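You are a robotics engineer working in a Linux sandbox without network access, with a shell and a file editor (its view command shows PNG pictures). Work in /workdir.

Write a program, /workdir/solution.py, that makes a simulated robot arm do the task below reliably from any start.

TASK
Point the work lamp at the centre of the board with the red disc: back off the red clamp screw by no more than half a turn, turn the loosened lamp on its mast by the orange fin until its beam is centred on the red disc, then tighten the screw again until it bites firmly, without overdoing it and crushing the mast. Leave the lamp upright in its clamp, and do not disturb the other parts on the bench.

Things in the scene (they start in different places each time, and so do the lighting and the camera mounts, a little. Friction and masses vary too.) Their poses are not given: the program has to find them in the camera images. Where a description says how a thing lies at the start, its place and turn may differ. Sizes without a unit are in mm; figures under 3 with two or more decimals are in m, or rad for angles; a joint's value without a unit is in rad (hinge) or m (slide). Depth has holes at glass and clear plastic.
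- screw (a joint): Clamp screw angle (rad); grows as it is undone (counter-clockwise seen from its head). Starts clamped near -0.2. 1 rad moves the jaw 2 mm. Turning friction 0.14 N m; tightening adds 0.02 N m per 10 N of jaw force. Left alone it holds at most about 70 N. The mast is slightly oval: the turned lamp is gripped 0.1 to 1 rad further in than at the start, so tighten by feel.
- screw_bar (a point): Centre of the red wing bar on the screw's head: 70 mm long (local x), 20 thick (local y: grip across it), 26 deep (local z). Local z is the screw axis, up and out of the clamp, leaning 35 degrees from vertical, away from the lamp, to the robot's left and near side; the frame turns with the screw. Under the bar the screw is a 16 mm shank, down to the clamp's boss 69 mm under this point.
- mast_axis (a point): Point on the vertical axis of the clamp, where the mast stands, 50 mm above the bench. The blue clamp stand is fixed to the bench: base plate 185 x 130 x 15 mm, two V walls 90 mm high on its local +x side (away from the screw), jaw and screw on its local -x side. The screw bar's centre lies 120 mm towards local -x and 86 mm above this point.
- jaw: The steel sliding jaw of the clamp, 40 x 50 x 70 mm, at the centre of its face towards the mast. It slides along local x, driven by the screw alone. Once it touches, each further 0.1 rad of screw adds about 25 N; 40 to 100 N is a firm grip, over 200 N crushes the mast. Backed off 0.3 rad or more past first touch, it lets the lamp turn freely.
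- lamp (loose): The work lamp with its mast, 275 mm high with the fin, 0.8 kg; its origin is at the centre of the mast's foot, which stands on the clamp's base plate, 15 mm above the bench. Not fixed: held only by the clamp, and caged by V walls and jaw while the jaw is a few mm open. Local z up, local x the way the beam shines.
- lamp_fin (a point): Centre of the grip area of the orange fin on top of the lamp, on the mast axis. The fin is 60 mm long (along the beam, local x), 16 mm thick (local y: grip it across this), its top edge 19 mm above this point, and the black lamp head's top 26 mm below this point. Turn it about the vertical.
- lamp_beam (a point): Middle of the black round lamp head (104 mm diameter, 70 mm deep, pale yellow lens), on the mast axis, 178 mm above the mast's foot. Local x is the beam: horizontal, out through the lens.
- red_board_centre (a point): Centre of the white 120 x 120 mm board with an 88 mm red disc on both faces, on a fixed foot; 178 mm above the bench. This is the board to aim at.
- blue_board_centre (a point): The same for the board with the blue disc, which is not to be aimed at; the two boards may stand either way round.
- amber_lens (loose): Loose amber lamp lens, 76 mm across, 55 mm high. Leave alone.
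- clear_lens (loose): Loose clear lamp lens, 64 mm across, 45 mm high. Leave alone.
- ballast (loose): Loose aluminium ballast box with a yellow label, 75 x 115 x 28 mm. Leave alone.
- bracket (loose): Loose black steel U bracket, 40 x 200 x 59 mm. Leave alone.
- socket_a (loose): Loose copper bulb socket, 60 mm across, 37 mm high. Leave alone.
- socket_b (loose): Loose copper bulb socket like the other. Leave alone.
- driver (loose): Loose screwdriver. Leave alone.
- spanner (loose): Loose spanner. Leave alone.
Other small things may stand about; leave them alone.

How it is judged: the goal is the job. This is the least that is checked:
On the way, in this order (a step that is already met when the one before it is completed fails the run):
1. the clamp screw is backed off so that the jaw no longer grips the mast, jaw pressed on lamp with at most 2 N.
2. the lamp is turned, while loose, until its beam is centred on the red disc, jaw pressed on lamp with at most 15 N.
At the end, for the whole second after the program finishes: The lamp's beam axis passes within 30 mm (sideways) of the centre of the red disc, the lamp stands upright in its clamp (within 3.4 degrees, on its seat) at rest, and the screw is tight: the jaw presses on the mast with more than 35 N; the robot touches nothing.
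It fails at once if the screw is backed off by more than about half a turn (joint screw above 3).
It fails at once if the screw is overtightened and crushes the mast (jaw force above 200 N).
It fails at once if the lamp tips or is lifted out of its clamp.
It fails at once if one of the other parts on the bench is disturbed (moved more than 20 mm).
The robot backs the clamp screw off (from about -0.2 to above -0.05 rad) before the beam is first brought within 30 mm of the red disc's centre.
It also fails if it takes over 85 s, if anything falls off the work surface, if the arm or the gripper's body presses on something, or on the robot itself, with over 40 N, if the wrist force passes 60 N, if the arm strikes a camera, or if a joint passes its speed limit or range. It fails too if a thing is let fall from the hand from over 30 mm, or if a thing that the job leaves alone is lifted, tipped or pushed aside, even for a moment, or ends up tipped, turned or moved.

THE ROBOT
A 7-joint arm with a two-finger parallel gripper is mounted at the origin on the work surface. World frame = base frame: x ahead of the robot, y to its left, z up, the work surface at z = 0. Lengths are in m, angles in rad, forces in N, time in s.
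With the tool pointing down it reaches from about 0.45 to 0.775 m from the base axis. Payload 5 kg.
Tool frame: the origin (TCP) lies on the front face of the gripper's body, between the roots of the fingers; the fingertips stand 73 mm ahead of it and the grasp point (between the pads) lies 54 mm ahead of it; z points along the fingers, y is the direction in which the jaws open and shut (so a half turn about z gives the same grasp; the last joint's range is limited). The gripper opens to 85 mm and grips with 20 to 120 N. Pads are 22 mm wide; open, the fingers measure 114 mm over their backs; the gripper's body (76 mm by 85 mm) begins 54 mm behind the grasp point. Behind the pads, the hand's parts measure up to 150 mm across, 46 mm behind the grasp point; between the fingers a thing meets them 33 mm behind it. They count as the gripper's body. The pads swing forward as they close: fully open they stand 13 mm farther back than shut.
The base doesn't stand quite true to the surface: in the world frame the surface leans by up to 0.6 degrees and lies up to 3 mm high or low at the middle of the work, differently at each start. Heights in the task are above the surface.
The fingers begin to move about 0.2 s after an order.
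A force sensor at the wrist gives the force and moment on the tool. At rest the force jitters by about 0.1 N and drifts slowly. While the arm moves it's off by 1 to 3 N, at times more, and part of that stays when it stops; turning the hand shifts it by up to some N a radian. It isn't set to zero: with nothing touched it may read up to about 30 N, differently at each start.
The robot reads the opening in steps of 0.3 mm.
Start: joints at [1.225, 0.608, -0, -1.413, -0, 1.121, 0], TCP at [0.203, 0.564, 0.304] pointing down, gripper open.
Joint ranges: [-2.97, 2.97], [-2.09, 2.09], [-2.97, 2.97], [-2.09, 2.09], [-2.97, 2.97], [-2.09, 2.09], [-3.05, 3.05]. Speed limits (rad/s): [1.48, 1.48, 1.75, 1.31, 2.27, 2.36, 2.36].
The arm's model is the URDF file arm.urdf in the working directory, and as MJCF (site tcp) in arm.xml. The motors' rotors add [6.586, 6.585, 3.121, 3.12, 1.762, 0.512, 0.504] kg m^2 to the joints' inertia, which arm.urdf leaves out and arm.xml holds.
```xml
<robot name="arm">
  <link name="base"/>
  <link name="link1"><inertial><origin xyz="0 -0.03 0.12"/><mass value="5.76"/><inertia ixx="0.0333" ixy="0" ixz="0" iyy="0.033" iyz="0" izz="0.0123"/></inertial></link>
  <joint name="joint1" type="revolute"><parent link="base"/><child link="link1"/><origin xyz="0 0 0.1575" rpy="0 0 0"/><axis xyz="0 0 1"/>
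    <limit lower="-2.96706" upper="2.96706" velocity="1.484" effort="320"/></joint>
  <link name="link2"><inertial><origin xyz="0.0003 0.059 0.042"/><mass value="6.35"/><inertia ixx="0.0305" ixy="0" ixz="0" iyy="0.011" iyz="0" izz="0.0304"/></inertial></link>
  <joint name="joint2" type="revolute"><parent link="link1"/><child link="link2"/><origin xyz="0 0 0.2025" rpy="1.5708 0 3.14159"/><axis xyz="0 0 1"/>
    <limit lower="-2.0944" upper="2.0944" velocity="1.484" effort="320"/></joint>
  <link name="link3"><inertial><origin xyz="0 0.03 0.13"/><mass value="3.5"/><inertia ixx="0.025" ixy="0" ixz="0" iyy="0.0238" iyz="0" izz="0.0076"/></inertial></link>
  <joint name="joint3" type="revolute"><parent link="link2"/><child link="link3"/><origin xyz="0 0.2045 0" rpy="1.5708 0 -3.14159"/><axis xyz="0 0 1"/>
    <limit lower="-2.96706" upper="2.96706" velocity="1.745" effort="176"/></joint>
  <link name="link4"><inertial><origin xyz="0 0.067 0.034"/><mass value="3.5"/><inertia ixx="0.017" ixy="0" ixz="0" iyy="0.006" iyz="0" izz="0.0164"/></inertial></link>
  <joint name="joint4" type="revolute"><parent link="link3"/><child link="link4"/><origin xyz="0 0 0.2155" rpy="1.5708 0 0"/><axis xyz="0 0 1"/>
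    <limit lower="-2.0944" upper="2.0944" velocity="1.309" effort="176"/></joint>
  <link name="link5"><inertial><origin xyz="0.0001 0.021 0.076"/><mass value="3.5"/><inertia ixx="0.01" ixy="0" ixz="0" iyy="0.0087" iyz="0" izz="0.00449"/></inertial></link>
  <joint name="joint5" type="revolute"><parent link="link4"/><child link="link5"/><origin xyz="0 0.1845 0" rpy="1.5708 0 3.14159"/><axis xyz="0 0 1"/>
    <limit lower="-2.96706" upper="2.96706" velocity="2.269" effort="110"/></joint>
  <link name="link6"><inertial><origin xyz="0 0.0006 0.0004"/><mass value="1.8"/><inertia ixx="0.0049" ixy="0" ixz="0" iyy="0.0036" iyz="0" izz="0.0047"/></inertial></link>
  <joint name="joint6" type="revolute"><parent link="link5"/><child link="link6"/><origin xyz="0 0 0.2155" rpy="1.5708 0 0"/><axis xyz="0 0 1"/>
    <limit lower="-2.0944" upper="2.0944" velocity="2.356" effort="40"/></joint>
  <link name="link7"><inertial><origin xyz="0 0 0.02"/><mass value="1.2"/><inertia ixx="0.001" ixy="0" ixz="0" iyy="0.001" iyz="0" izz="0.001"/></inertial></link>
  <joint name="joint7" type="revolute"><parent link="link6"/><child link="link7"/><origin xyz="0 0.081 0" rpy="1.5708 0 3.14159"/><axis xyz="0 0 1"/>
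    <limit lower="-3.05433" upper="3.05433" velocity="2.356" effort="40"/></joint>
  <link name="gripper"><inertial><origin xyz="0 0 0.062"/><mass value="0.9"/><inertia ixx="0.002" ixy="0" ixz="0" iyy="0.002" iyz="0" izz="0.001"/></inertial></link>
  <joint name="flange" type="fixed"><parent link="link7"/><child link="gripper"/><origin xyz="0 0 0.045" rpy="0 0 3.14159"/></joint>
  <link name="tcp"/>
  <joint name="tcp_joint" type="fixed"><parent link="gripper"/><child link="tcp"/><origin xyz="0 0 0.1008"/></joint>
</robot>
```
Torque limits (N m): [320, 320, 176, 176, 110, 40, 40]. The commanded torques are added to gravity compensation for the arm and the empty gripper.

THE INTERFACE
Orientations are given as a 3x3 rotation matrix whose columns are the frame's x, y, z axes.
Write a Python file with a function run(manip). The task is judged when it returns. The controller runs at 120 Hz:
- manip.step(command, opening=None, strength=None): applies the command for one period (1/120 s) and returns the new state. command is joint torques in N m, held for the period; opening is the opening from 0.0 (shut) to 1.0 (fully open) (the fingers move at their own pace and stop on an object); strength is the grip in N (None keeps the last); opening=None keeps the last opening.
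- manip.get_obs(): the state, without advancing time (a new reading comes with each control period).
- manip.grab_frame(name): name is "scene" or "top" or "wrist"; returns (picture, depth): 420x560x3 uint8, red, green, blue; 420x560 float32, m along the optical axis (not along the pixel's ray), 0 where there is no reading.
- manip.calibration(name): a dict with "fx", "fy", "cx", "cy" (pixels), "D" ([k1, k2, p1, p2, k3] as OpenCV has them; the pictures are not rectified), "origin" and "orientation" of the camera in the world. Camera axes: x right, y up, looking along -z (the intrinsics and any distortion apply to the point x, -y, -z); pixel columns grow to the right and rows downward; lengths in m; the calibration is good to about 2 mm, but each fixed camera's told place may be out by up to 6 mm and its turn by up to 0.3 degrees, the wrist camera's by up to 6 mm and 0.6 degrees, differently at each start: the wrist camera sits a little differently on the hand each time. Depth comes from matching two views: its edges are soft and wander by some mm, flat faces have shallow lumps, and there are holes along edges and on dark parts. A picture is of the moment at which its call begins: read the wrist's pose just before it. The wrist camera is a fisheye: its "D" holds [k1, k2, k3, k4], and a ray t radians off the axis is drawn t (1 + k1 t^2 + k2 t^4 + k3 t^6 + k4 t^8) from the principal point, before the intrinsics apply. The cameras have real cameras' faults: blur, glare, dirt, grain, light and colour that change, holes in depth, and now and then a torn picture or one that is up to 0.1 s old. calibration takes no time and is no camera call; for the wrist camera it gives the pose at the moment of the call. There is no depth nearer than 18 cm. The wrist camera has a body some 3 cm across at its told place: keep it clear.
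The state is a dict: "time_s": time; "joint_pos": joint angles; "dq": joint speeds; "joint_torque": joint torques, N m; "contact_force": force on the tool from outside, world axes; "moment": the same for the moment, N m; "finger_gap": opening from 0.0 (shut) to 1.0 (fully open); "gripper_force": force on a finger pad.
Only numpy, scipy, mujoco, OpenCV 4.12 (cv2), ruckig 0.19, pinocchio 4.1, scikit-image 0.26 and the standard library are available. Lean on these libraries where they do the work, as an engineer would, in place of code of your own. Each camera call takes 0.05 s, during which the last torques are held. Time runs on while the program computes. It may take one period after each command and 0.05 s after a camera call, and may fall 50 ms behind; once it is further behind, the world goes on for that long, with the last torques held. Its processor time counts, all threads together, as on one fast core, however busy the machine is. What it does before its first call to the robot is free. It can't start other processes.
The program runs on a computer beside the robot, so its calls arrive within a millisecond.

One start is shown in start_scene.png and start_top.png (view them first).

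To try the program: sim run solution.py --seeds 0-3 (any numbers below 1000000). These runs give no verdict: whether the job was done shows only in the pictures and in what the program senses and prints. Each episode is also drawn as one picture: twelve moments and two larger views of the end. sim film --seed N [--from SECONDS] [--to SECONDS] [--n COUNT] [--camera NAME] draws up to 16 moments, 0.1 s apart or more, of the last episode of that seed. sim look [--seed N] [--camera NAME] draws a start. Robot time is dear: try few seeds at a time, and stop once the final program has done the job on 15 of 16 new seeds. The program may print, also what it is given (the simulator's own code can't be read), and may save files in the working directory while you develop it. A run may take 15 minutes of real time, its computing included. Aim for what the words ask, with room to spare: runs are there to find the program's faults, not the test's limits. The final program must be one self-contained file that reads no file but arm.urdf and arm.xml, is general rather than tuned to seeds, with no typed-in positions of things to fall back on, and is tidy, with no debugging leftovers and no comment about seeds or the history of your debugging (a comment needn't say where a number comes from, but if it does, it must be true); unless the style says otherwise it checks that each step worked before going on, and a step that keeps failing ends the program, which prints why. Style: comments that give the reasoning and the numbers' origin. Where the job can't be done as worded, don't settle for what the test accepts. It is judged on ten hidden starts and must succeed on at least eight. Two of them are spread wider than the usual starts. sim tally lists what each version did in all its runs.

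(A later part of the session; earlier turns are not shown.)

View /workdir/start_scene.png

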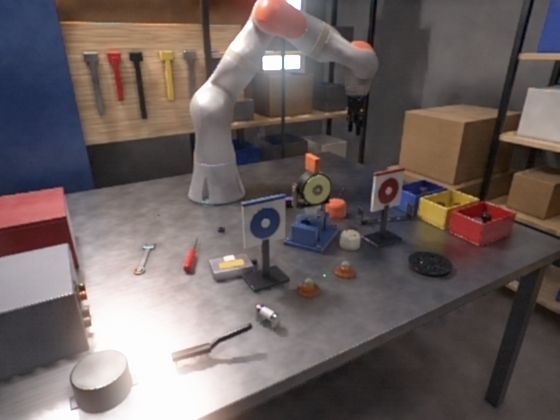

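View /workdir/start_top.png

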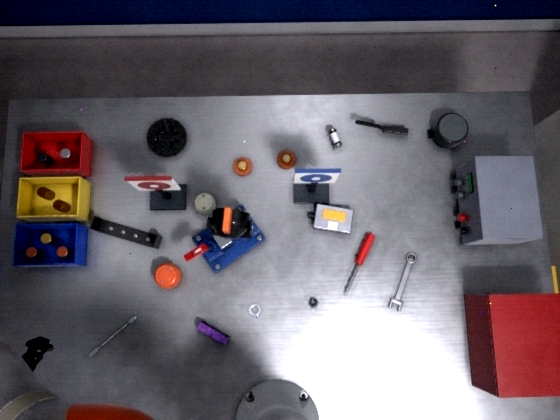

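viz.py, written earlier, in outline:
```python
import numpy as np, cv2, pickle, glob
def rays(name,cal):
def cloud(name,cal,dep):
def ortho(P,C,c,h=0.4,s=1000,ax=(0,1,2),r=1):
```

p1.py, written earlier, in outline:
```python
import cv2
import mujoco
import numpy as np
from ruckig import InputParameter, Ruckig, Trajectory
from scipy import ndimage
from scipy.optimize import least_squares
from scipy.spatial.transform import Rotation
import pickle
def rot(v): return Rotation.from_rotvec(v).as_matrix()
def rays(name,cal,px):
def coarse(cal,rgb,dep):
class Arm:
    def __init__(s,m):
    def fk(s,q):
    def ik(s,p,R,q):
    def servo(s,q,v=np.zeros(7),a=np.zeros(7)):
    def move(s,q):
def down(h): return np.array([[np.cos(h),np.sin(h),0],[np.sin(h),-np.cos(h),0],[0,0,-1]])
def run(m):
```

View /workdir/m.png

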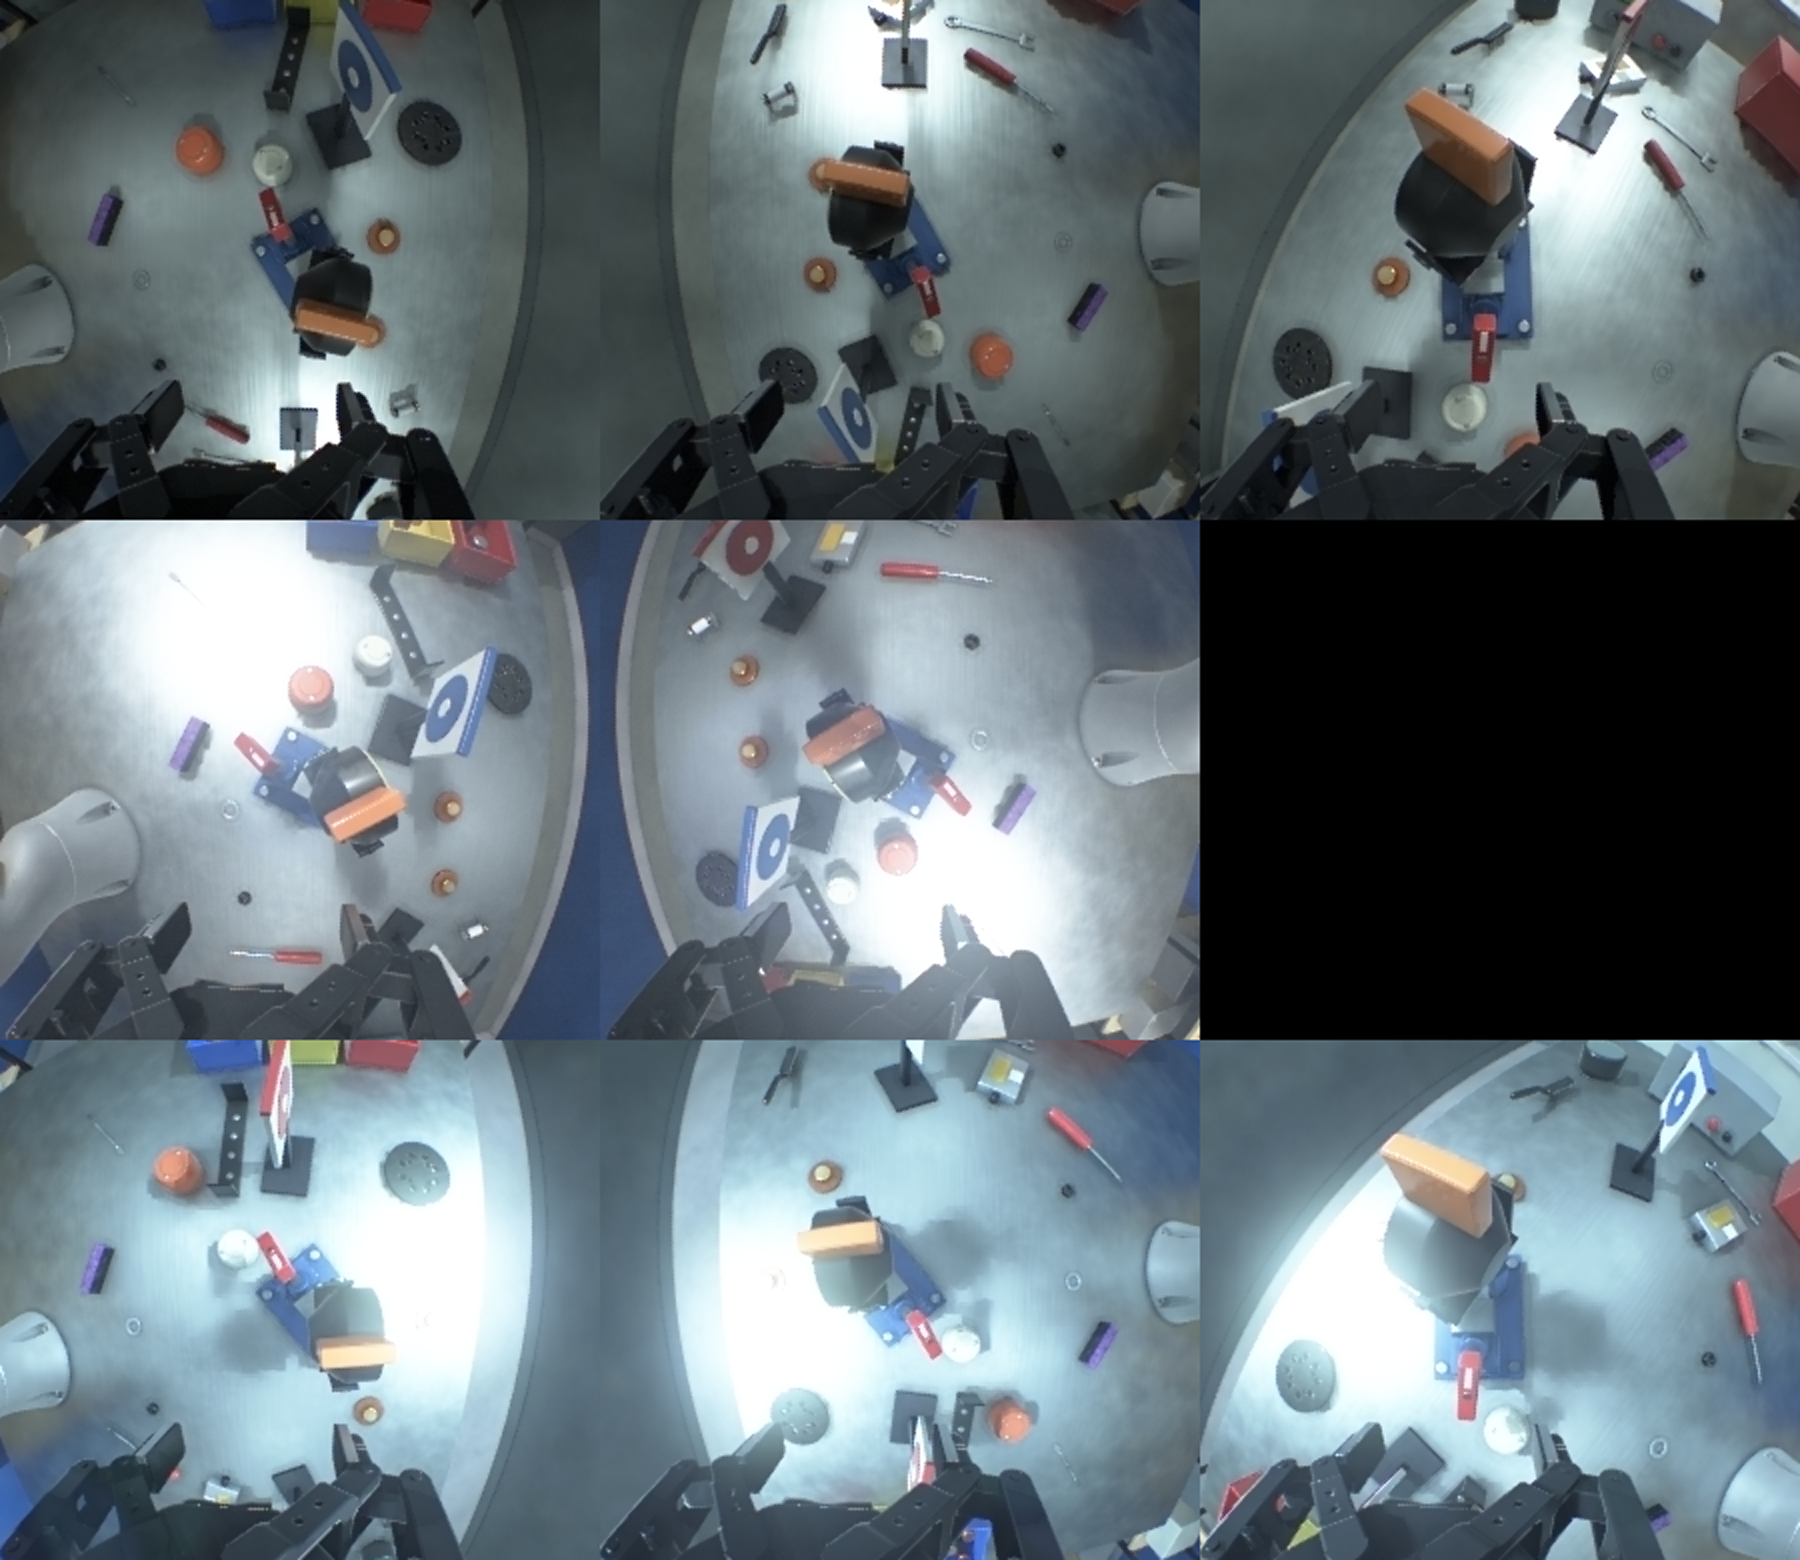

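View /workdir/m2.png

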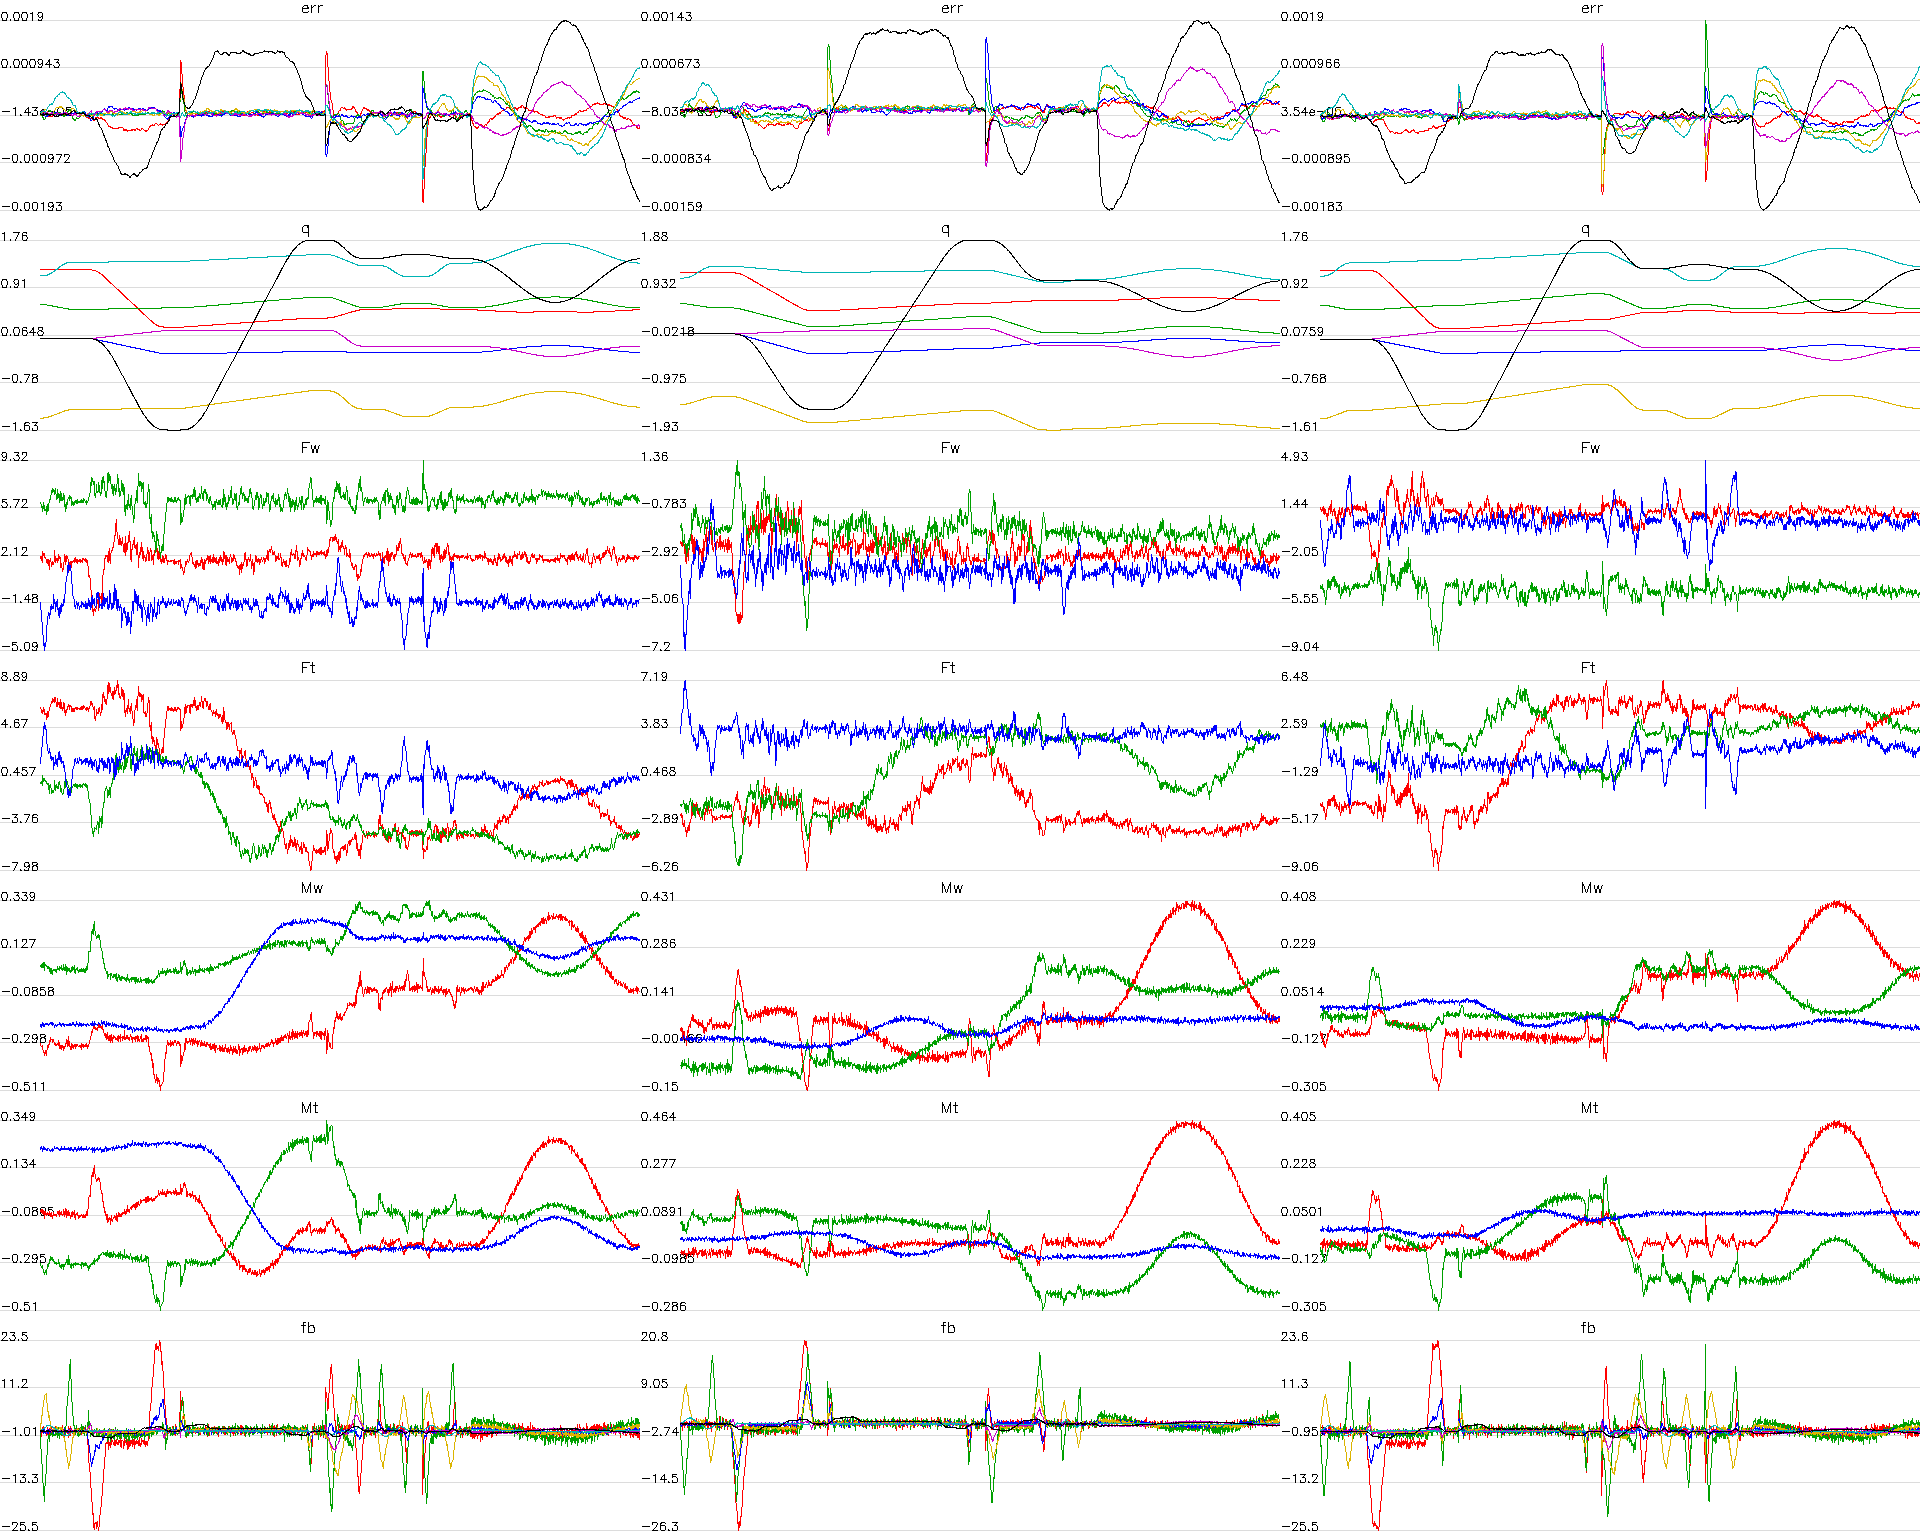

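```bash
cd /workdir; cat > an.py <<'E'
from viz import *
from p1 import *
from scipy.signal import savgol_filter as sg
np.set_printoptions(precision=3,suppress=True,linewidth=150)
class M:
    def get_obs(s): return {'joint_pos':np.zeros(7)}
A=Arm(M())
def sk(v): return np.cross(np.eye(3),v)
pl=[]
for f in sorted(glob.glob('data/w*')):
    d=pickle.load(open(f,'rb'));L=d['log']
    X=[A.fk(l[4]['joint_pos']) for l in L]; R=np.array([x[1] for x in X]); p=np.array([x[0] for x in X])-.093*R[:,:,2]
    acc=sg(p,15,3,deriv=2,delta=DT,axis=0)
    F=np.array([l[4]['contact_force'] for l in L]); Mo=np.array([l[4]['moment'] for l in L]); n=d['marks'][-1]
    ok=ndimage.maximum_filter1d(np.linalg.norm(acc,axis=1),15)<.25
    print(f,'F0',F[ok].mean(0),'M0',Mo[:5].mean(0), 'mass',[np.polyfit(acc[:,i],F[:,i],1)[0].round(2) for i in range(3)])
    lev=np.cross(R[:,:,2],F-F[ok].mean(0))
    G=np.c_[np.ones(len(R)),R.reshape(-1,9)]
    c=np.linalg.lstsq(G[ok],Mo[ok],rcond=None)[0]; r1=Mo-G@c; print(' generic',r1[ok].std(0)); print(c.T)
    la=np.cross(R[:,:,2],-acc); print(' lever*mass',(la*r1).sum()/(la*la).sum())
    # M0 + (R c) x g + R b + (R d) x F0
    F0=F[ok].mean(0)
    H=np.array([np.hstack([np.eye(3),-sk([0,0,-1])@r,r,-sk(F0)@r]) for r in R])
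    rs=[]
    for cols in ([0,1,2,3,4,5],list(range(9)),[0,1,2,3,4,5,9,10,11],list(range(12))):
        h=H[:,:,cols]; c=np.linalg.lstsq(h[ok].reshape(-1,len(cols)),Mo[ok].ravel(),rcond=None)[0]; r=Mo-h@c; print(' ',r[ok].std(0),c); rs.append(r)
    pl.append(plot([('gen',r1[ok])]+[('s',r[ok]) for r in rs],w=600))
cv2.imwrite('m2.png',np.hstack(pl))
E
python3 an.py
```

View /workdir/m2.png

```text
data/w1088.pkl F0 [ 1.856  6.336 -1.555] M0 [-0.31   0.044 -0.222] mass [np.float64(-2.39), np.float64(-2.11), np.float64(-2.22)]
 generic [0.01  0.007 0.006]
[[ 11.533   5.315 -13.165  -0.477  13.146   5.362   0.927  -0.877  -1.787  11.812]
 [  5.318 -14.826   5.01   -1.922  -5.077 -14.836  -0.164   0.227   1.56    5.232]
 [ 18.     -9.139 -10.009  -3.736   9.764  -9.161   2.069  -0.743  -0.493  17.996]]
 lever*mass 0.10634807150889394
  [0.027 0.011 0.146] [-0.291  0.086  0.077 -0.003 -0.051  1.258]
  [0.015 0.01  0.122] [-0.283  0.081  0.049  0.103 -0.754  1.134  0.7    0.096  0.065]
  [0.01  0.008 0.007] [-0.     0.001 -0.    -0.005 -0.009  1.109  0.014 -0.034 -0.043]
  [0.01  0.008 0.006] [ 0.011 -0.002  0.004  0.018 -0.016  1.108  0.007  0.022  0.002  0.013 -0.034 -0.045]
data/w467.pkl F0 [-2.783 -1.943 -3.632] M0 [ 0.035 -0.073  0.005] mass [np.float64(-2.34), np.float64(-1.92), np.float64(-2.25)]
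 generic [0.008 0.007 0.005]
[[-0.495  0.366  0.856  0.042 -0.805  0.412 -1.038  0.095  0.148 -0.507]
 [ 0.575 -1.536  0.444  0.923 -0.489 -1.486 -0.416 -0.23  -0.006  0.596]
 [ 0.39   0.496  0.144 -0.191 -0.16   0.433  0.069  0.222 -0.032  0.387]]
 lever*mass 0.11788886122132787
  [0.01  0.011 0.025] [ 0.006 -0.014  0.051 -0.048 -0.047  1.081]
  [0.008 0.008 0.018] [ 0.012 -0.019 -0.001 -0.002 -0.187  1.061  0.141  0.047 -0.033]
  [0.008 0.007 0.005] [-0.    -0.005  0.003  0.001  0.     1.101 -0.015 -0.012 -0.005]
  [0.008 0.007 0.005] [ 0.018 -0.029 -0.001  0.027 -0.024  1.067  0.022  0.027 -0.005 -0.014 -0.012  0.004]
data/w897.pkl F0 [ 1.052 -4.681  0.398] M0 [-0.097 -0.027  0.007] mass [np.float64(-2.32), np.float64(-2.04), np.float64(-2.32)]
 generic [0.009 0.007 0.005]
[[-1.454  1.22   0.482  0.717 -0.471  1.222 -0.9    0.1    0.219 -1.348]
 [ 3.356  0.262 -1.637  0.149  1.636  0.266  0.366  0.295 -0.582  3.381]
 [ 3.936  0.878 -0.63  -1.743  0.659  0.929  0.311  0.772 -0.874  3.941]]
 lever*mass 0.11524407716260814
  [0.01  0.007 0.028] [-0.104 -0.025 -0.046 -0.006 -0.     1.108]
  [0.009 0.007 0.021] [-0.106 -0.023 -0.033 -0.016  0.163  1.137 -0.164 -0.008 -0.006]
  [0.009 0.007 0.005] [ 0.018  0.005 -0.004 -0.006 -0.003  1.112  0.009 -0.008  0.027]
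  [0.009 0.007 0.005] [ 0.035  0.009 -0.001 -0.001 -0.026  1.107  0.023  0.005  0.002  0.01  -0.009  0.03 ]
```

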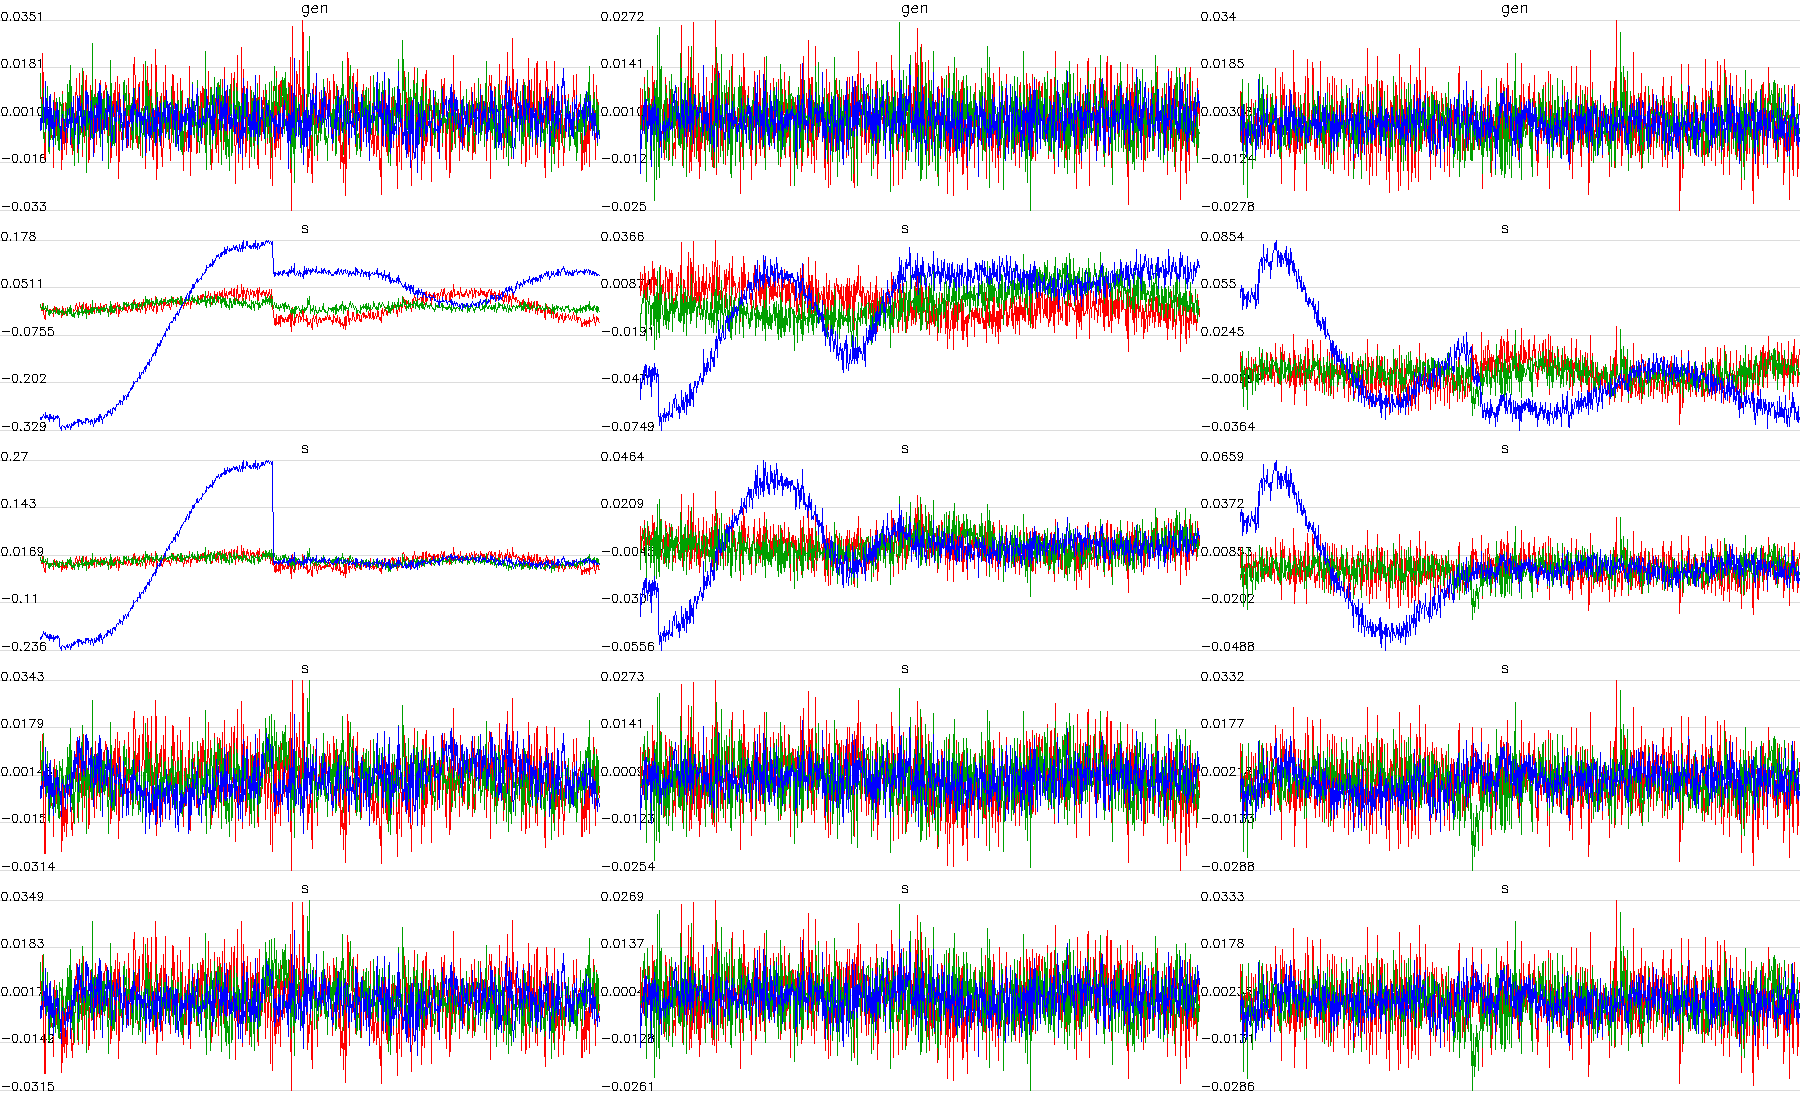

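```bash
cd /workdir; cat > an2.py <<'E'
from viz import *
from p1 import *
from scipy.signal import savgol_filter as sg
m=mujoco.MjModel.from_xml_path('arm.xml');D=mujoco.MjData(m)
pl=[]
for f in sorted(glob.glob('data/w*')):
    d=pickle.load(open(f,'rb'));L=d['log'];n=d['marks'][-1]
    q=np.array([l[4]['joint_pos'] for l in L]);v=sg(q,21,3,deriv=1,delta=DT,axis=0);a=sg(q,21,3,deriv=2,delta=DT,axis=0)
    T=[];G=[]
    for i in range(len(q)):
        D.qpos[:]=q[i];D.qvel[:]=0;D.qacc[:]=0;mujoco.mj_inverse(m,D);G.append(D.qfrc_inverse.copy())
        D.qvel[:]=v[i];D.qacc[:]=a[i];mujoco.mj_inverse(m,D);T.append(D.qfrc_inverse.copy())
    T=np.array(T);G=np.array(G);jt=np.array([l[4]['joint_torque'] for l in L]);c=np.array([l[3] for l in L])
    s=lambda x:sg(x,31,1,axis=0)[n+30:]
    F=np.array([l[4]['contact_force'] for l in L])
    pl.append(plot([('jt-T',s(jt-T)),('jt-G-cmd',(jt-G-c)[n+30:]),('cmd+G-T',s(c+G-T)),('v',v[n+30:]),('F',(F-F.mean(0))[n+30:]),('Fs',s(F-F.mean(0)))],w=600))
cv2.imwrite('m2.png',np.hstack(pl))
E
python3 an2.py
```

View /workdir/m2.png

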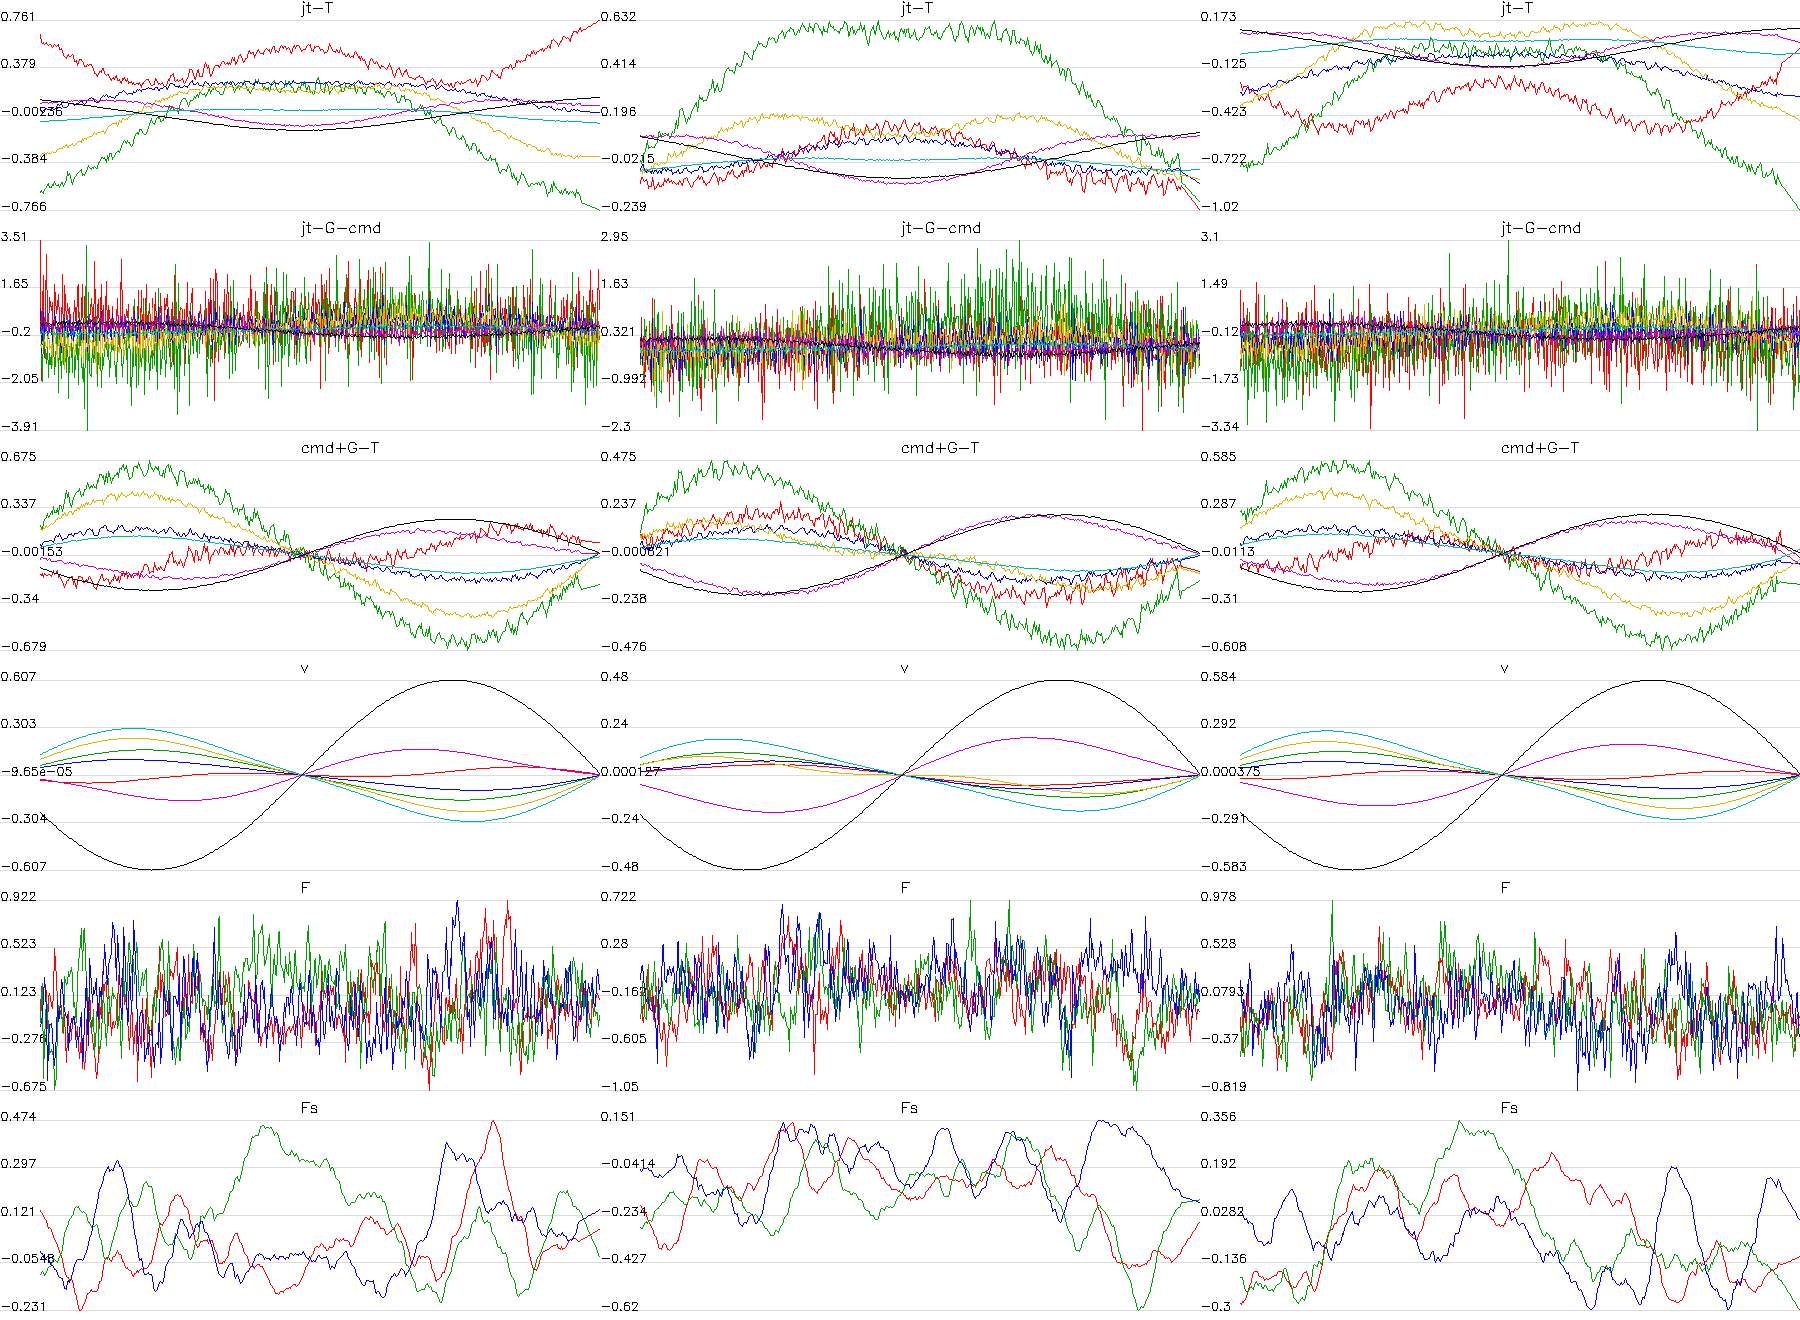

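```bash
cd /workdir; cat > an2.py <<'E'
from viz import *
from p1 import *
from scipy.signal import savgol_filter as sg
np.set_printoptions(precision=3,suppress=True,linewidth=150)
m=mujoco.MjModel.from_xml_path('arm.xml');D=mujoco.MjData(m)
pl=[];ims=[]
for f in sorted(glob.glob('data/w*')):
    d=pickle.load(open(f,'rb'));L=d['log'];n=d['marks'][-1]
    q=np.array([l[4]['joint_pos'] for l in L]);v=sg(q,21,3,deriv=1,delta=DT,axis=0);a=sg(q,21,3,deriv=2,delta=DT,axis=0)
    T=[];G=[]
    for i in range(len(q)):
        D.qpos[:]=q[i];D.qvel[:]=0;D.qacc[:]=0;mujoco.mj_inverse(m,D);G.append(D.qfrc_inverse.copy())
        D.qvel[:]=v[i];D.qacc[:]=a[i];mujoco.mj_inverse(m,D);T.append(D.qfrc_inverse.copy())
    T=np.array(T);G=np.array(G);jt=np.array([l[4]['joint_torque'] for l in L]);c=np.array([l[3] for l in L])
    s=lambda x:sg(x,31,1,axis=0)
    r=s(jt-T+a*m.dof_armature); r-=r[n]
    fr=s(c+G-T); vs=s(v)
    print([np.linalg.lstsq(np.c_[vs[n+30:,j],np.tanh(vs[n+30:,j]/.01)],fr[n+30:,j],rcond=None)[0] for j in range(7)])
    print([np.linalg.lstsq(np.c_[vs[:n,j],np.tanh(vs[:n,j]/.01)],fr[:n,j],rcond=None)[0] for j in range(7)])
    pl.append(plot([('res',r[n+30:-20]),('all',np.clip(r,-.5,.5))],w=600))
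    PP=[];CC=[]
    for c,cal,F in d['fr'][2:4]:
        dep=np.median([x[1] for x in F],0);P=cloud(c,cal,dep);k=(dep>0)&(P[...,2]>.08)&(P[...,2]<.31);PP.append(P[k]);CC.append(F[0][0][k])
        z=P[...,2][(dep>0)&(abs(P[...,2])<.03)&(np.hypot(P[...,0]-.6,P[...,1])<.25)];print('bench',np.median(z),z.std())
    ims.append(ortho(np.vstack(PP),np.vstack(CC),(.62,0),.45,1500,r=2)[350:1000])
cv2.imwrite('m2.png',np.hstack(pl));cv2.imwrite('m.png',np.vstack(ims))
E
python3 an2.py
```

View /workdir/m2.png

View /workdir/m.png

```text
[array([3.719, 0.007]), array([3.614, 0.033]), array([ 1.891, -0.001]), array([1.873, 0.001]), array([1.031, 0.002]), array([0.438, 0.002]), array([0.416, 0.001])]
[array([3.851, 0.04 ]), array([3.404, 0.008]), array([1.771, 0.008]), array([1.574, 0.04 ]), array([0.958, 0.009]), array([0.398, 0.006]), array([0.413, 0.008])]
bench 0.007703793505552892 0.003740899227934379
bench 0.00707619252752173 0.004398868059851519
[array([3.796, 0.008]), array([3.629, 0.021]), array([1.806, 0.003]), array([1.67 , 0.013]), array([1.04 , 0.002]), array([ 0.452, -0.   ]), array([0.416, 0.001])]
[array([3.887, 0.017]), array([3.66, 0.01]), array([1.734, 0.017]), array([1.711, 0.031]), array([1.005, 0.004]), array([0.405, 0.004]), array([0.409, 0.012])]
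bench 0.0021257804136755043 0.005071060254089543
bench 0.0040782872692699534 0.004992427205421036
[array([3.725, 0.001]), array([3.629, 0.028]), array([1.78 , 0.007]), array([1.818, 0.009]), array([ 1.082, -0.005]), array([ 0.455, -0.002]), array([0.419, 0.   ])]
[array([3.91 , 0.013]), array([ 3.641, -0.012]), array([1.77 , 0.007]), array([1.652, 0.035]), array([ 1.016, -0.   ]), array([0.402, 0.005]), array([0.413, 0.007])]
bench 0.004185243954429041 0.0040875865227618675
bench 0.0028361598894093842 0.004594974718785692
```

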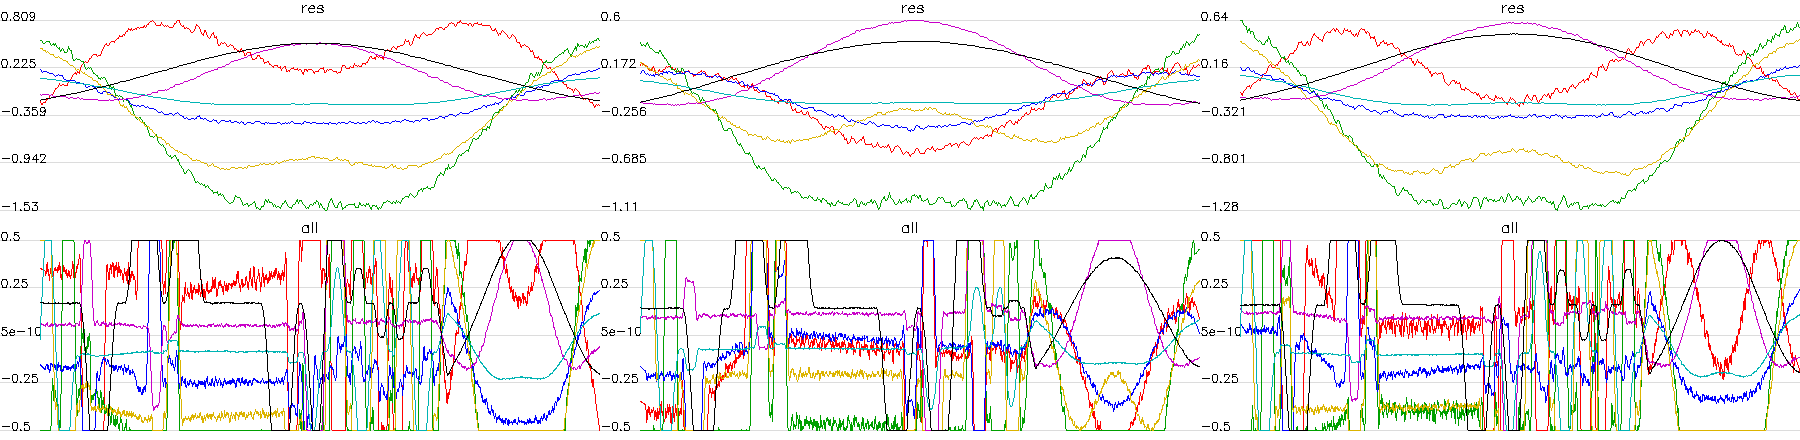

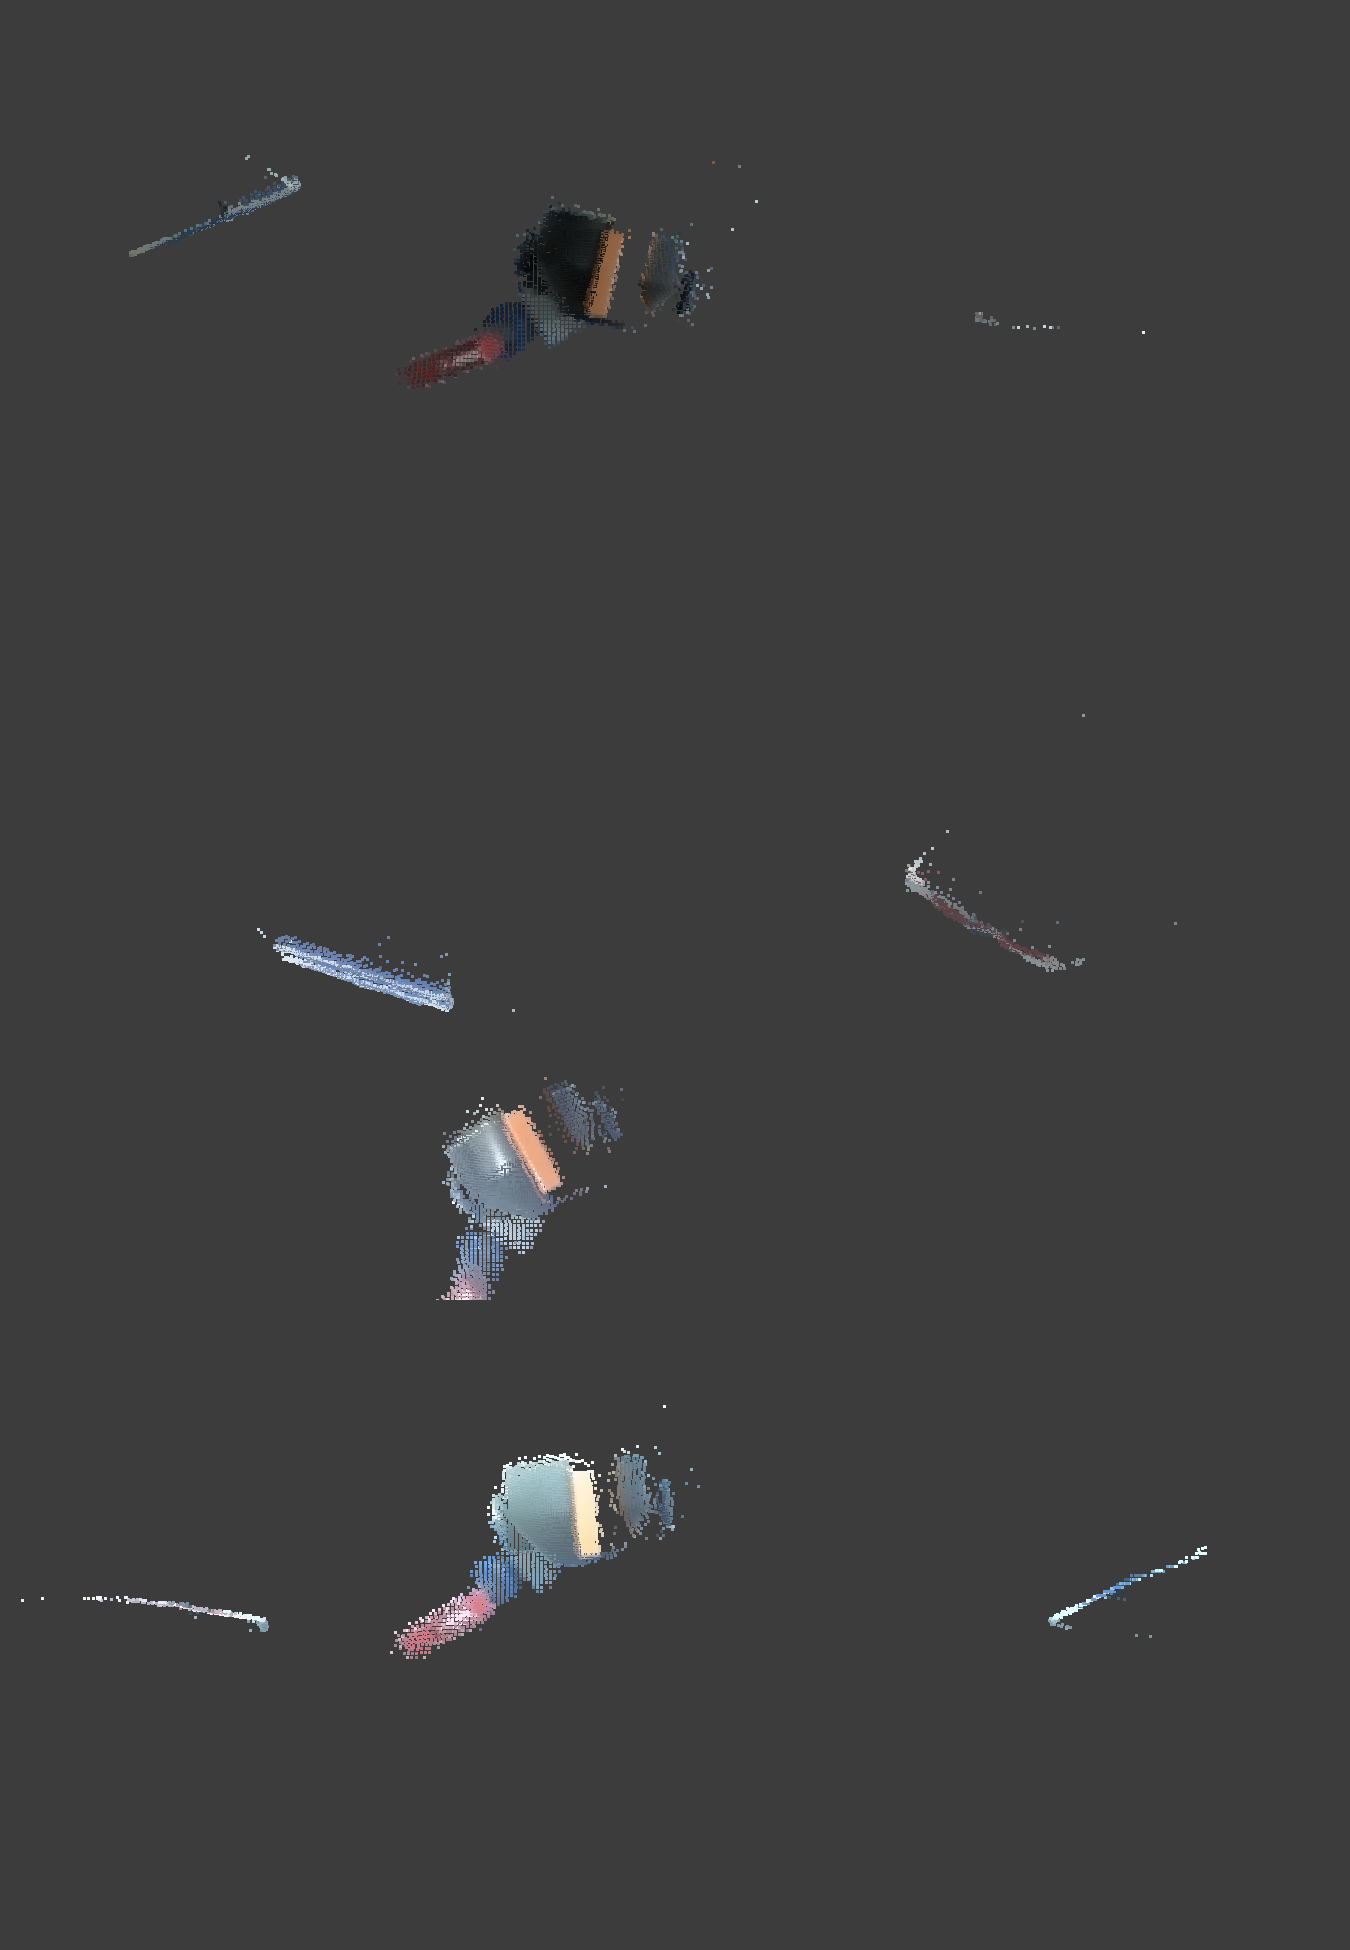

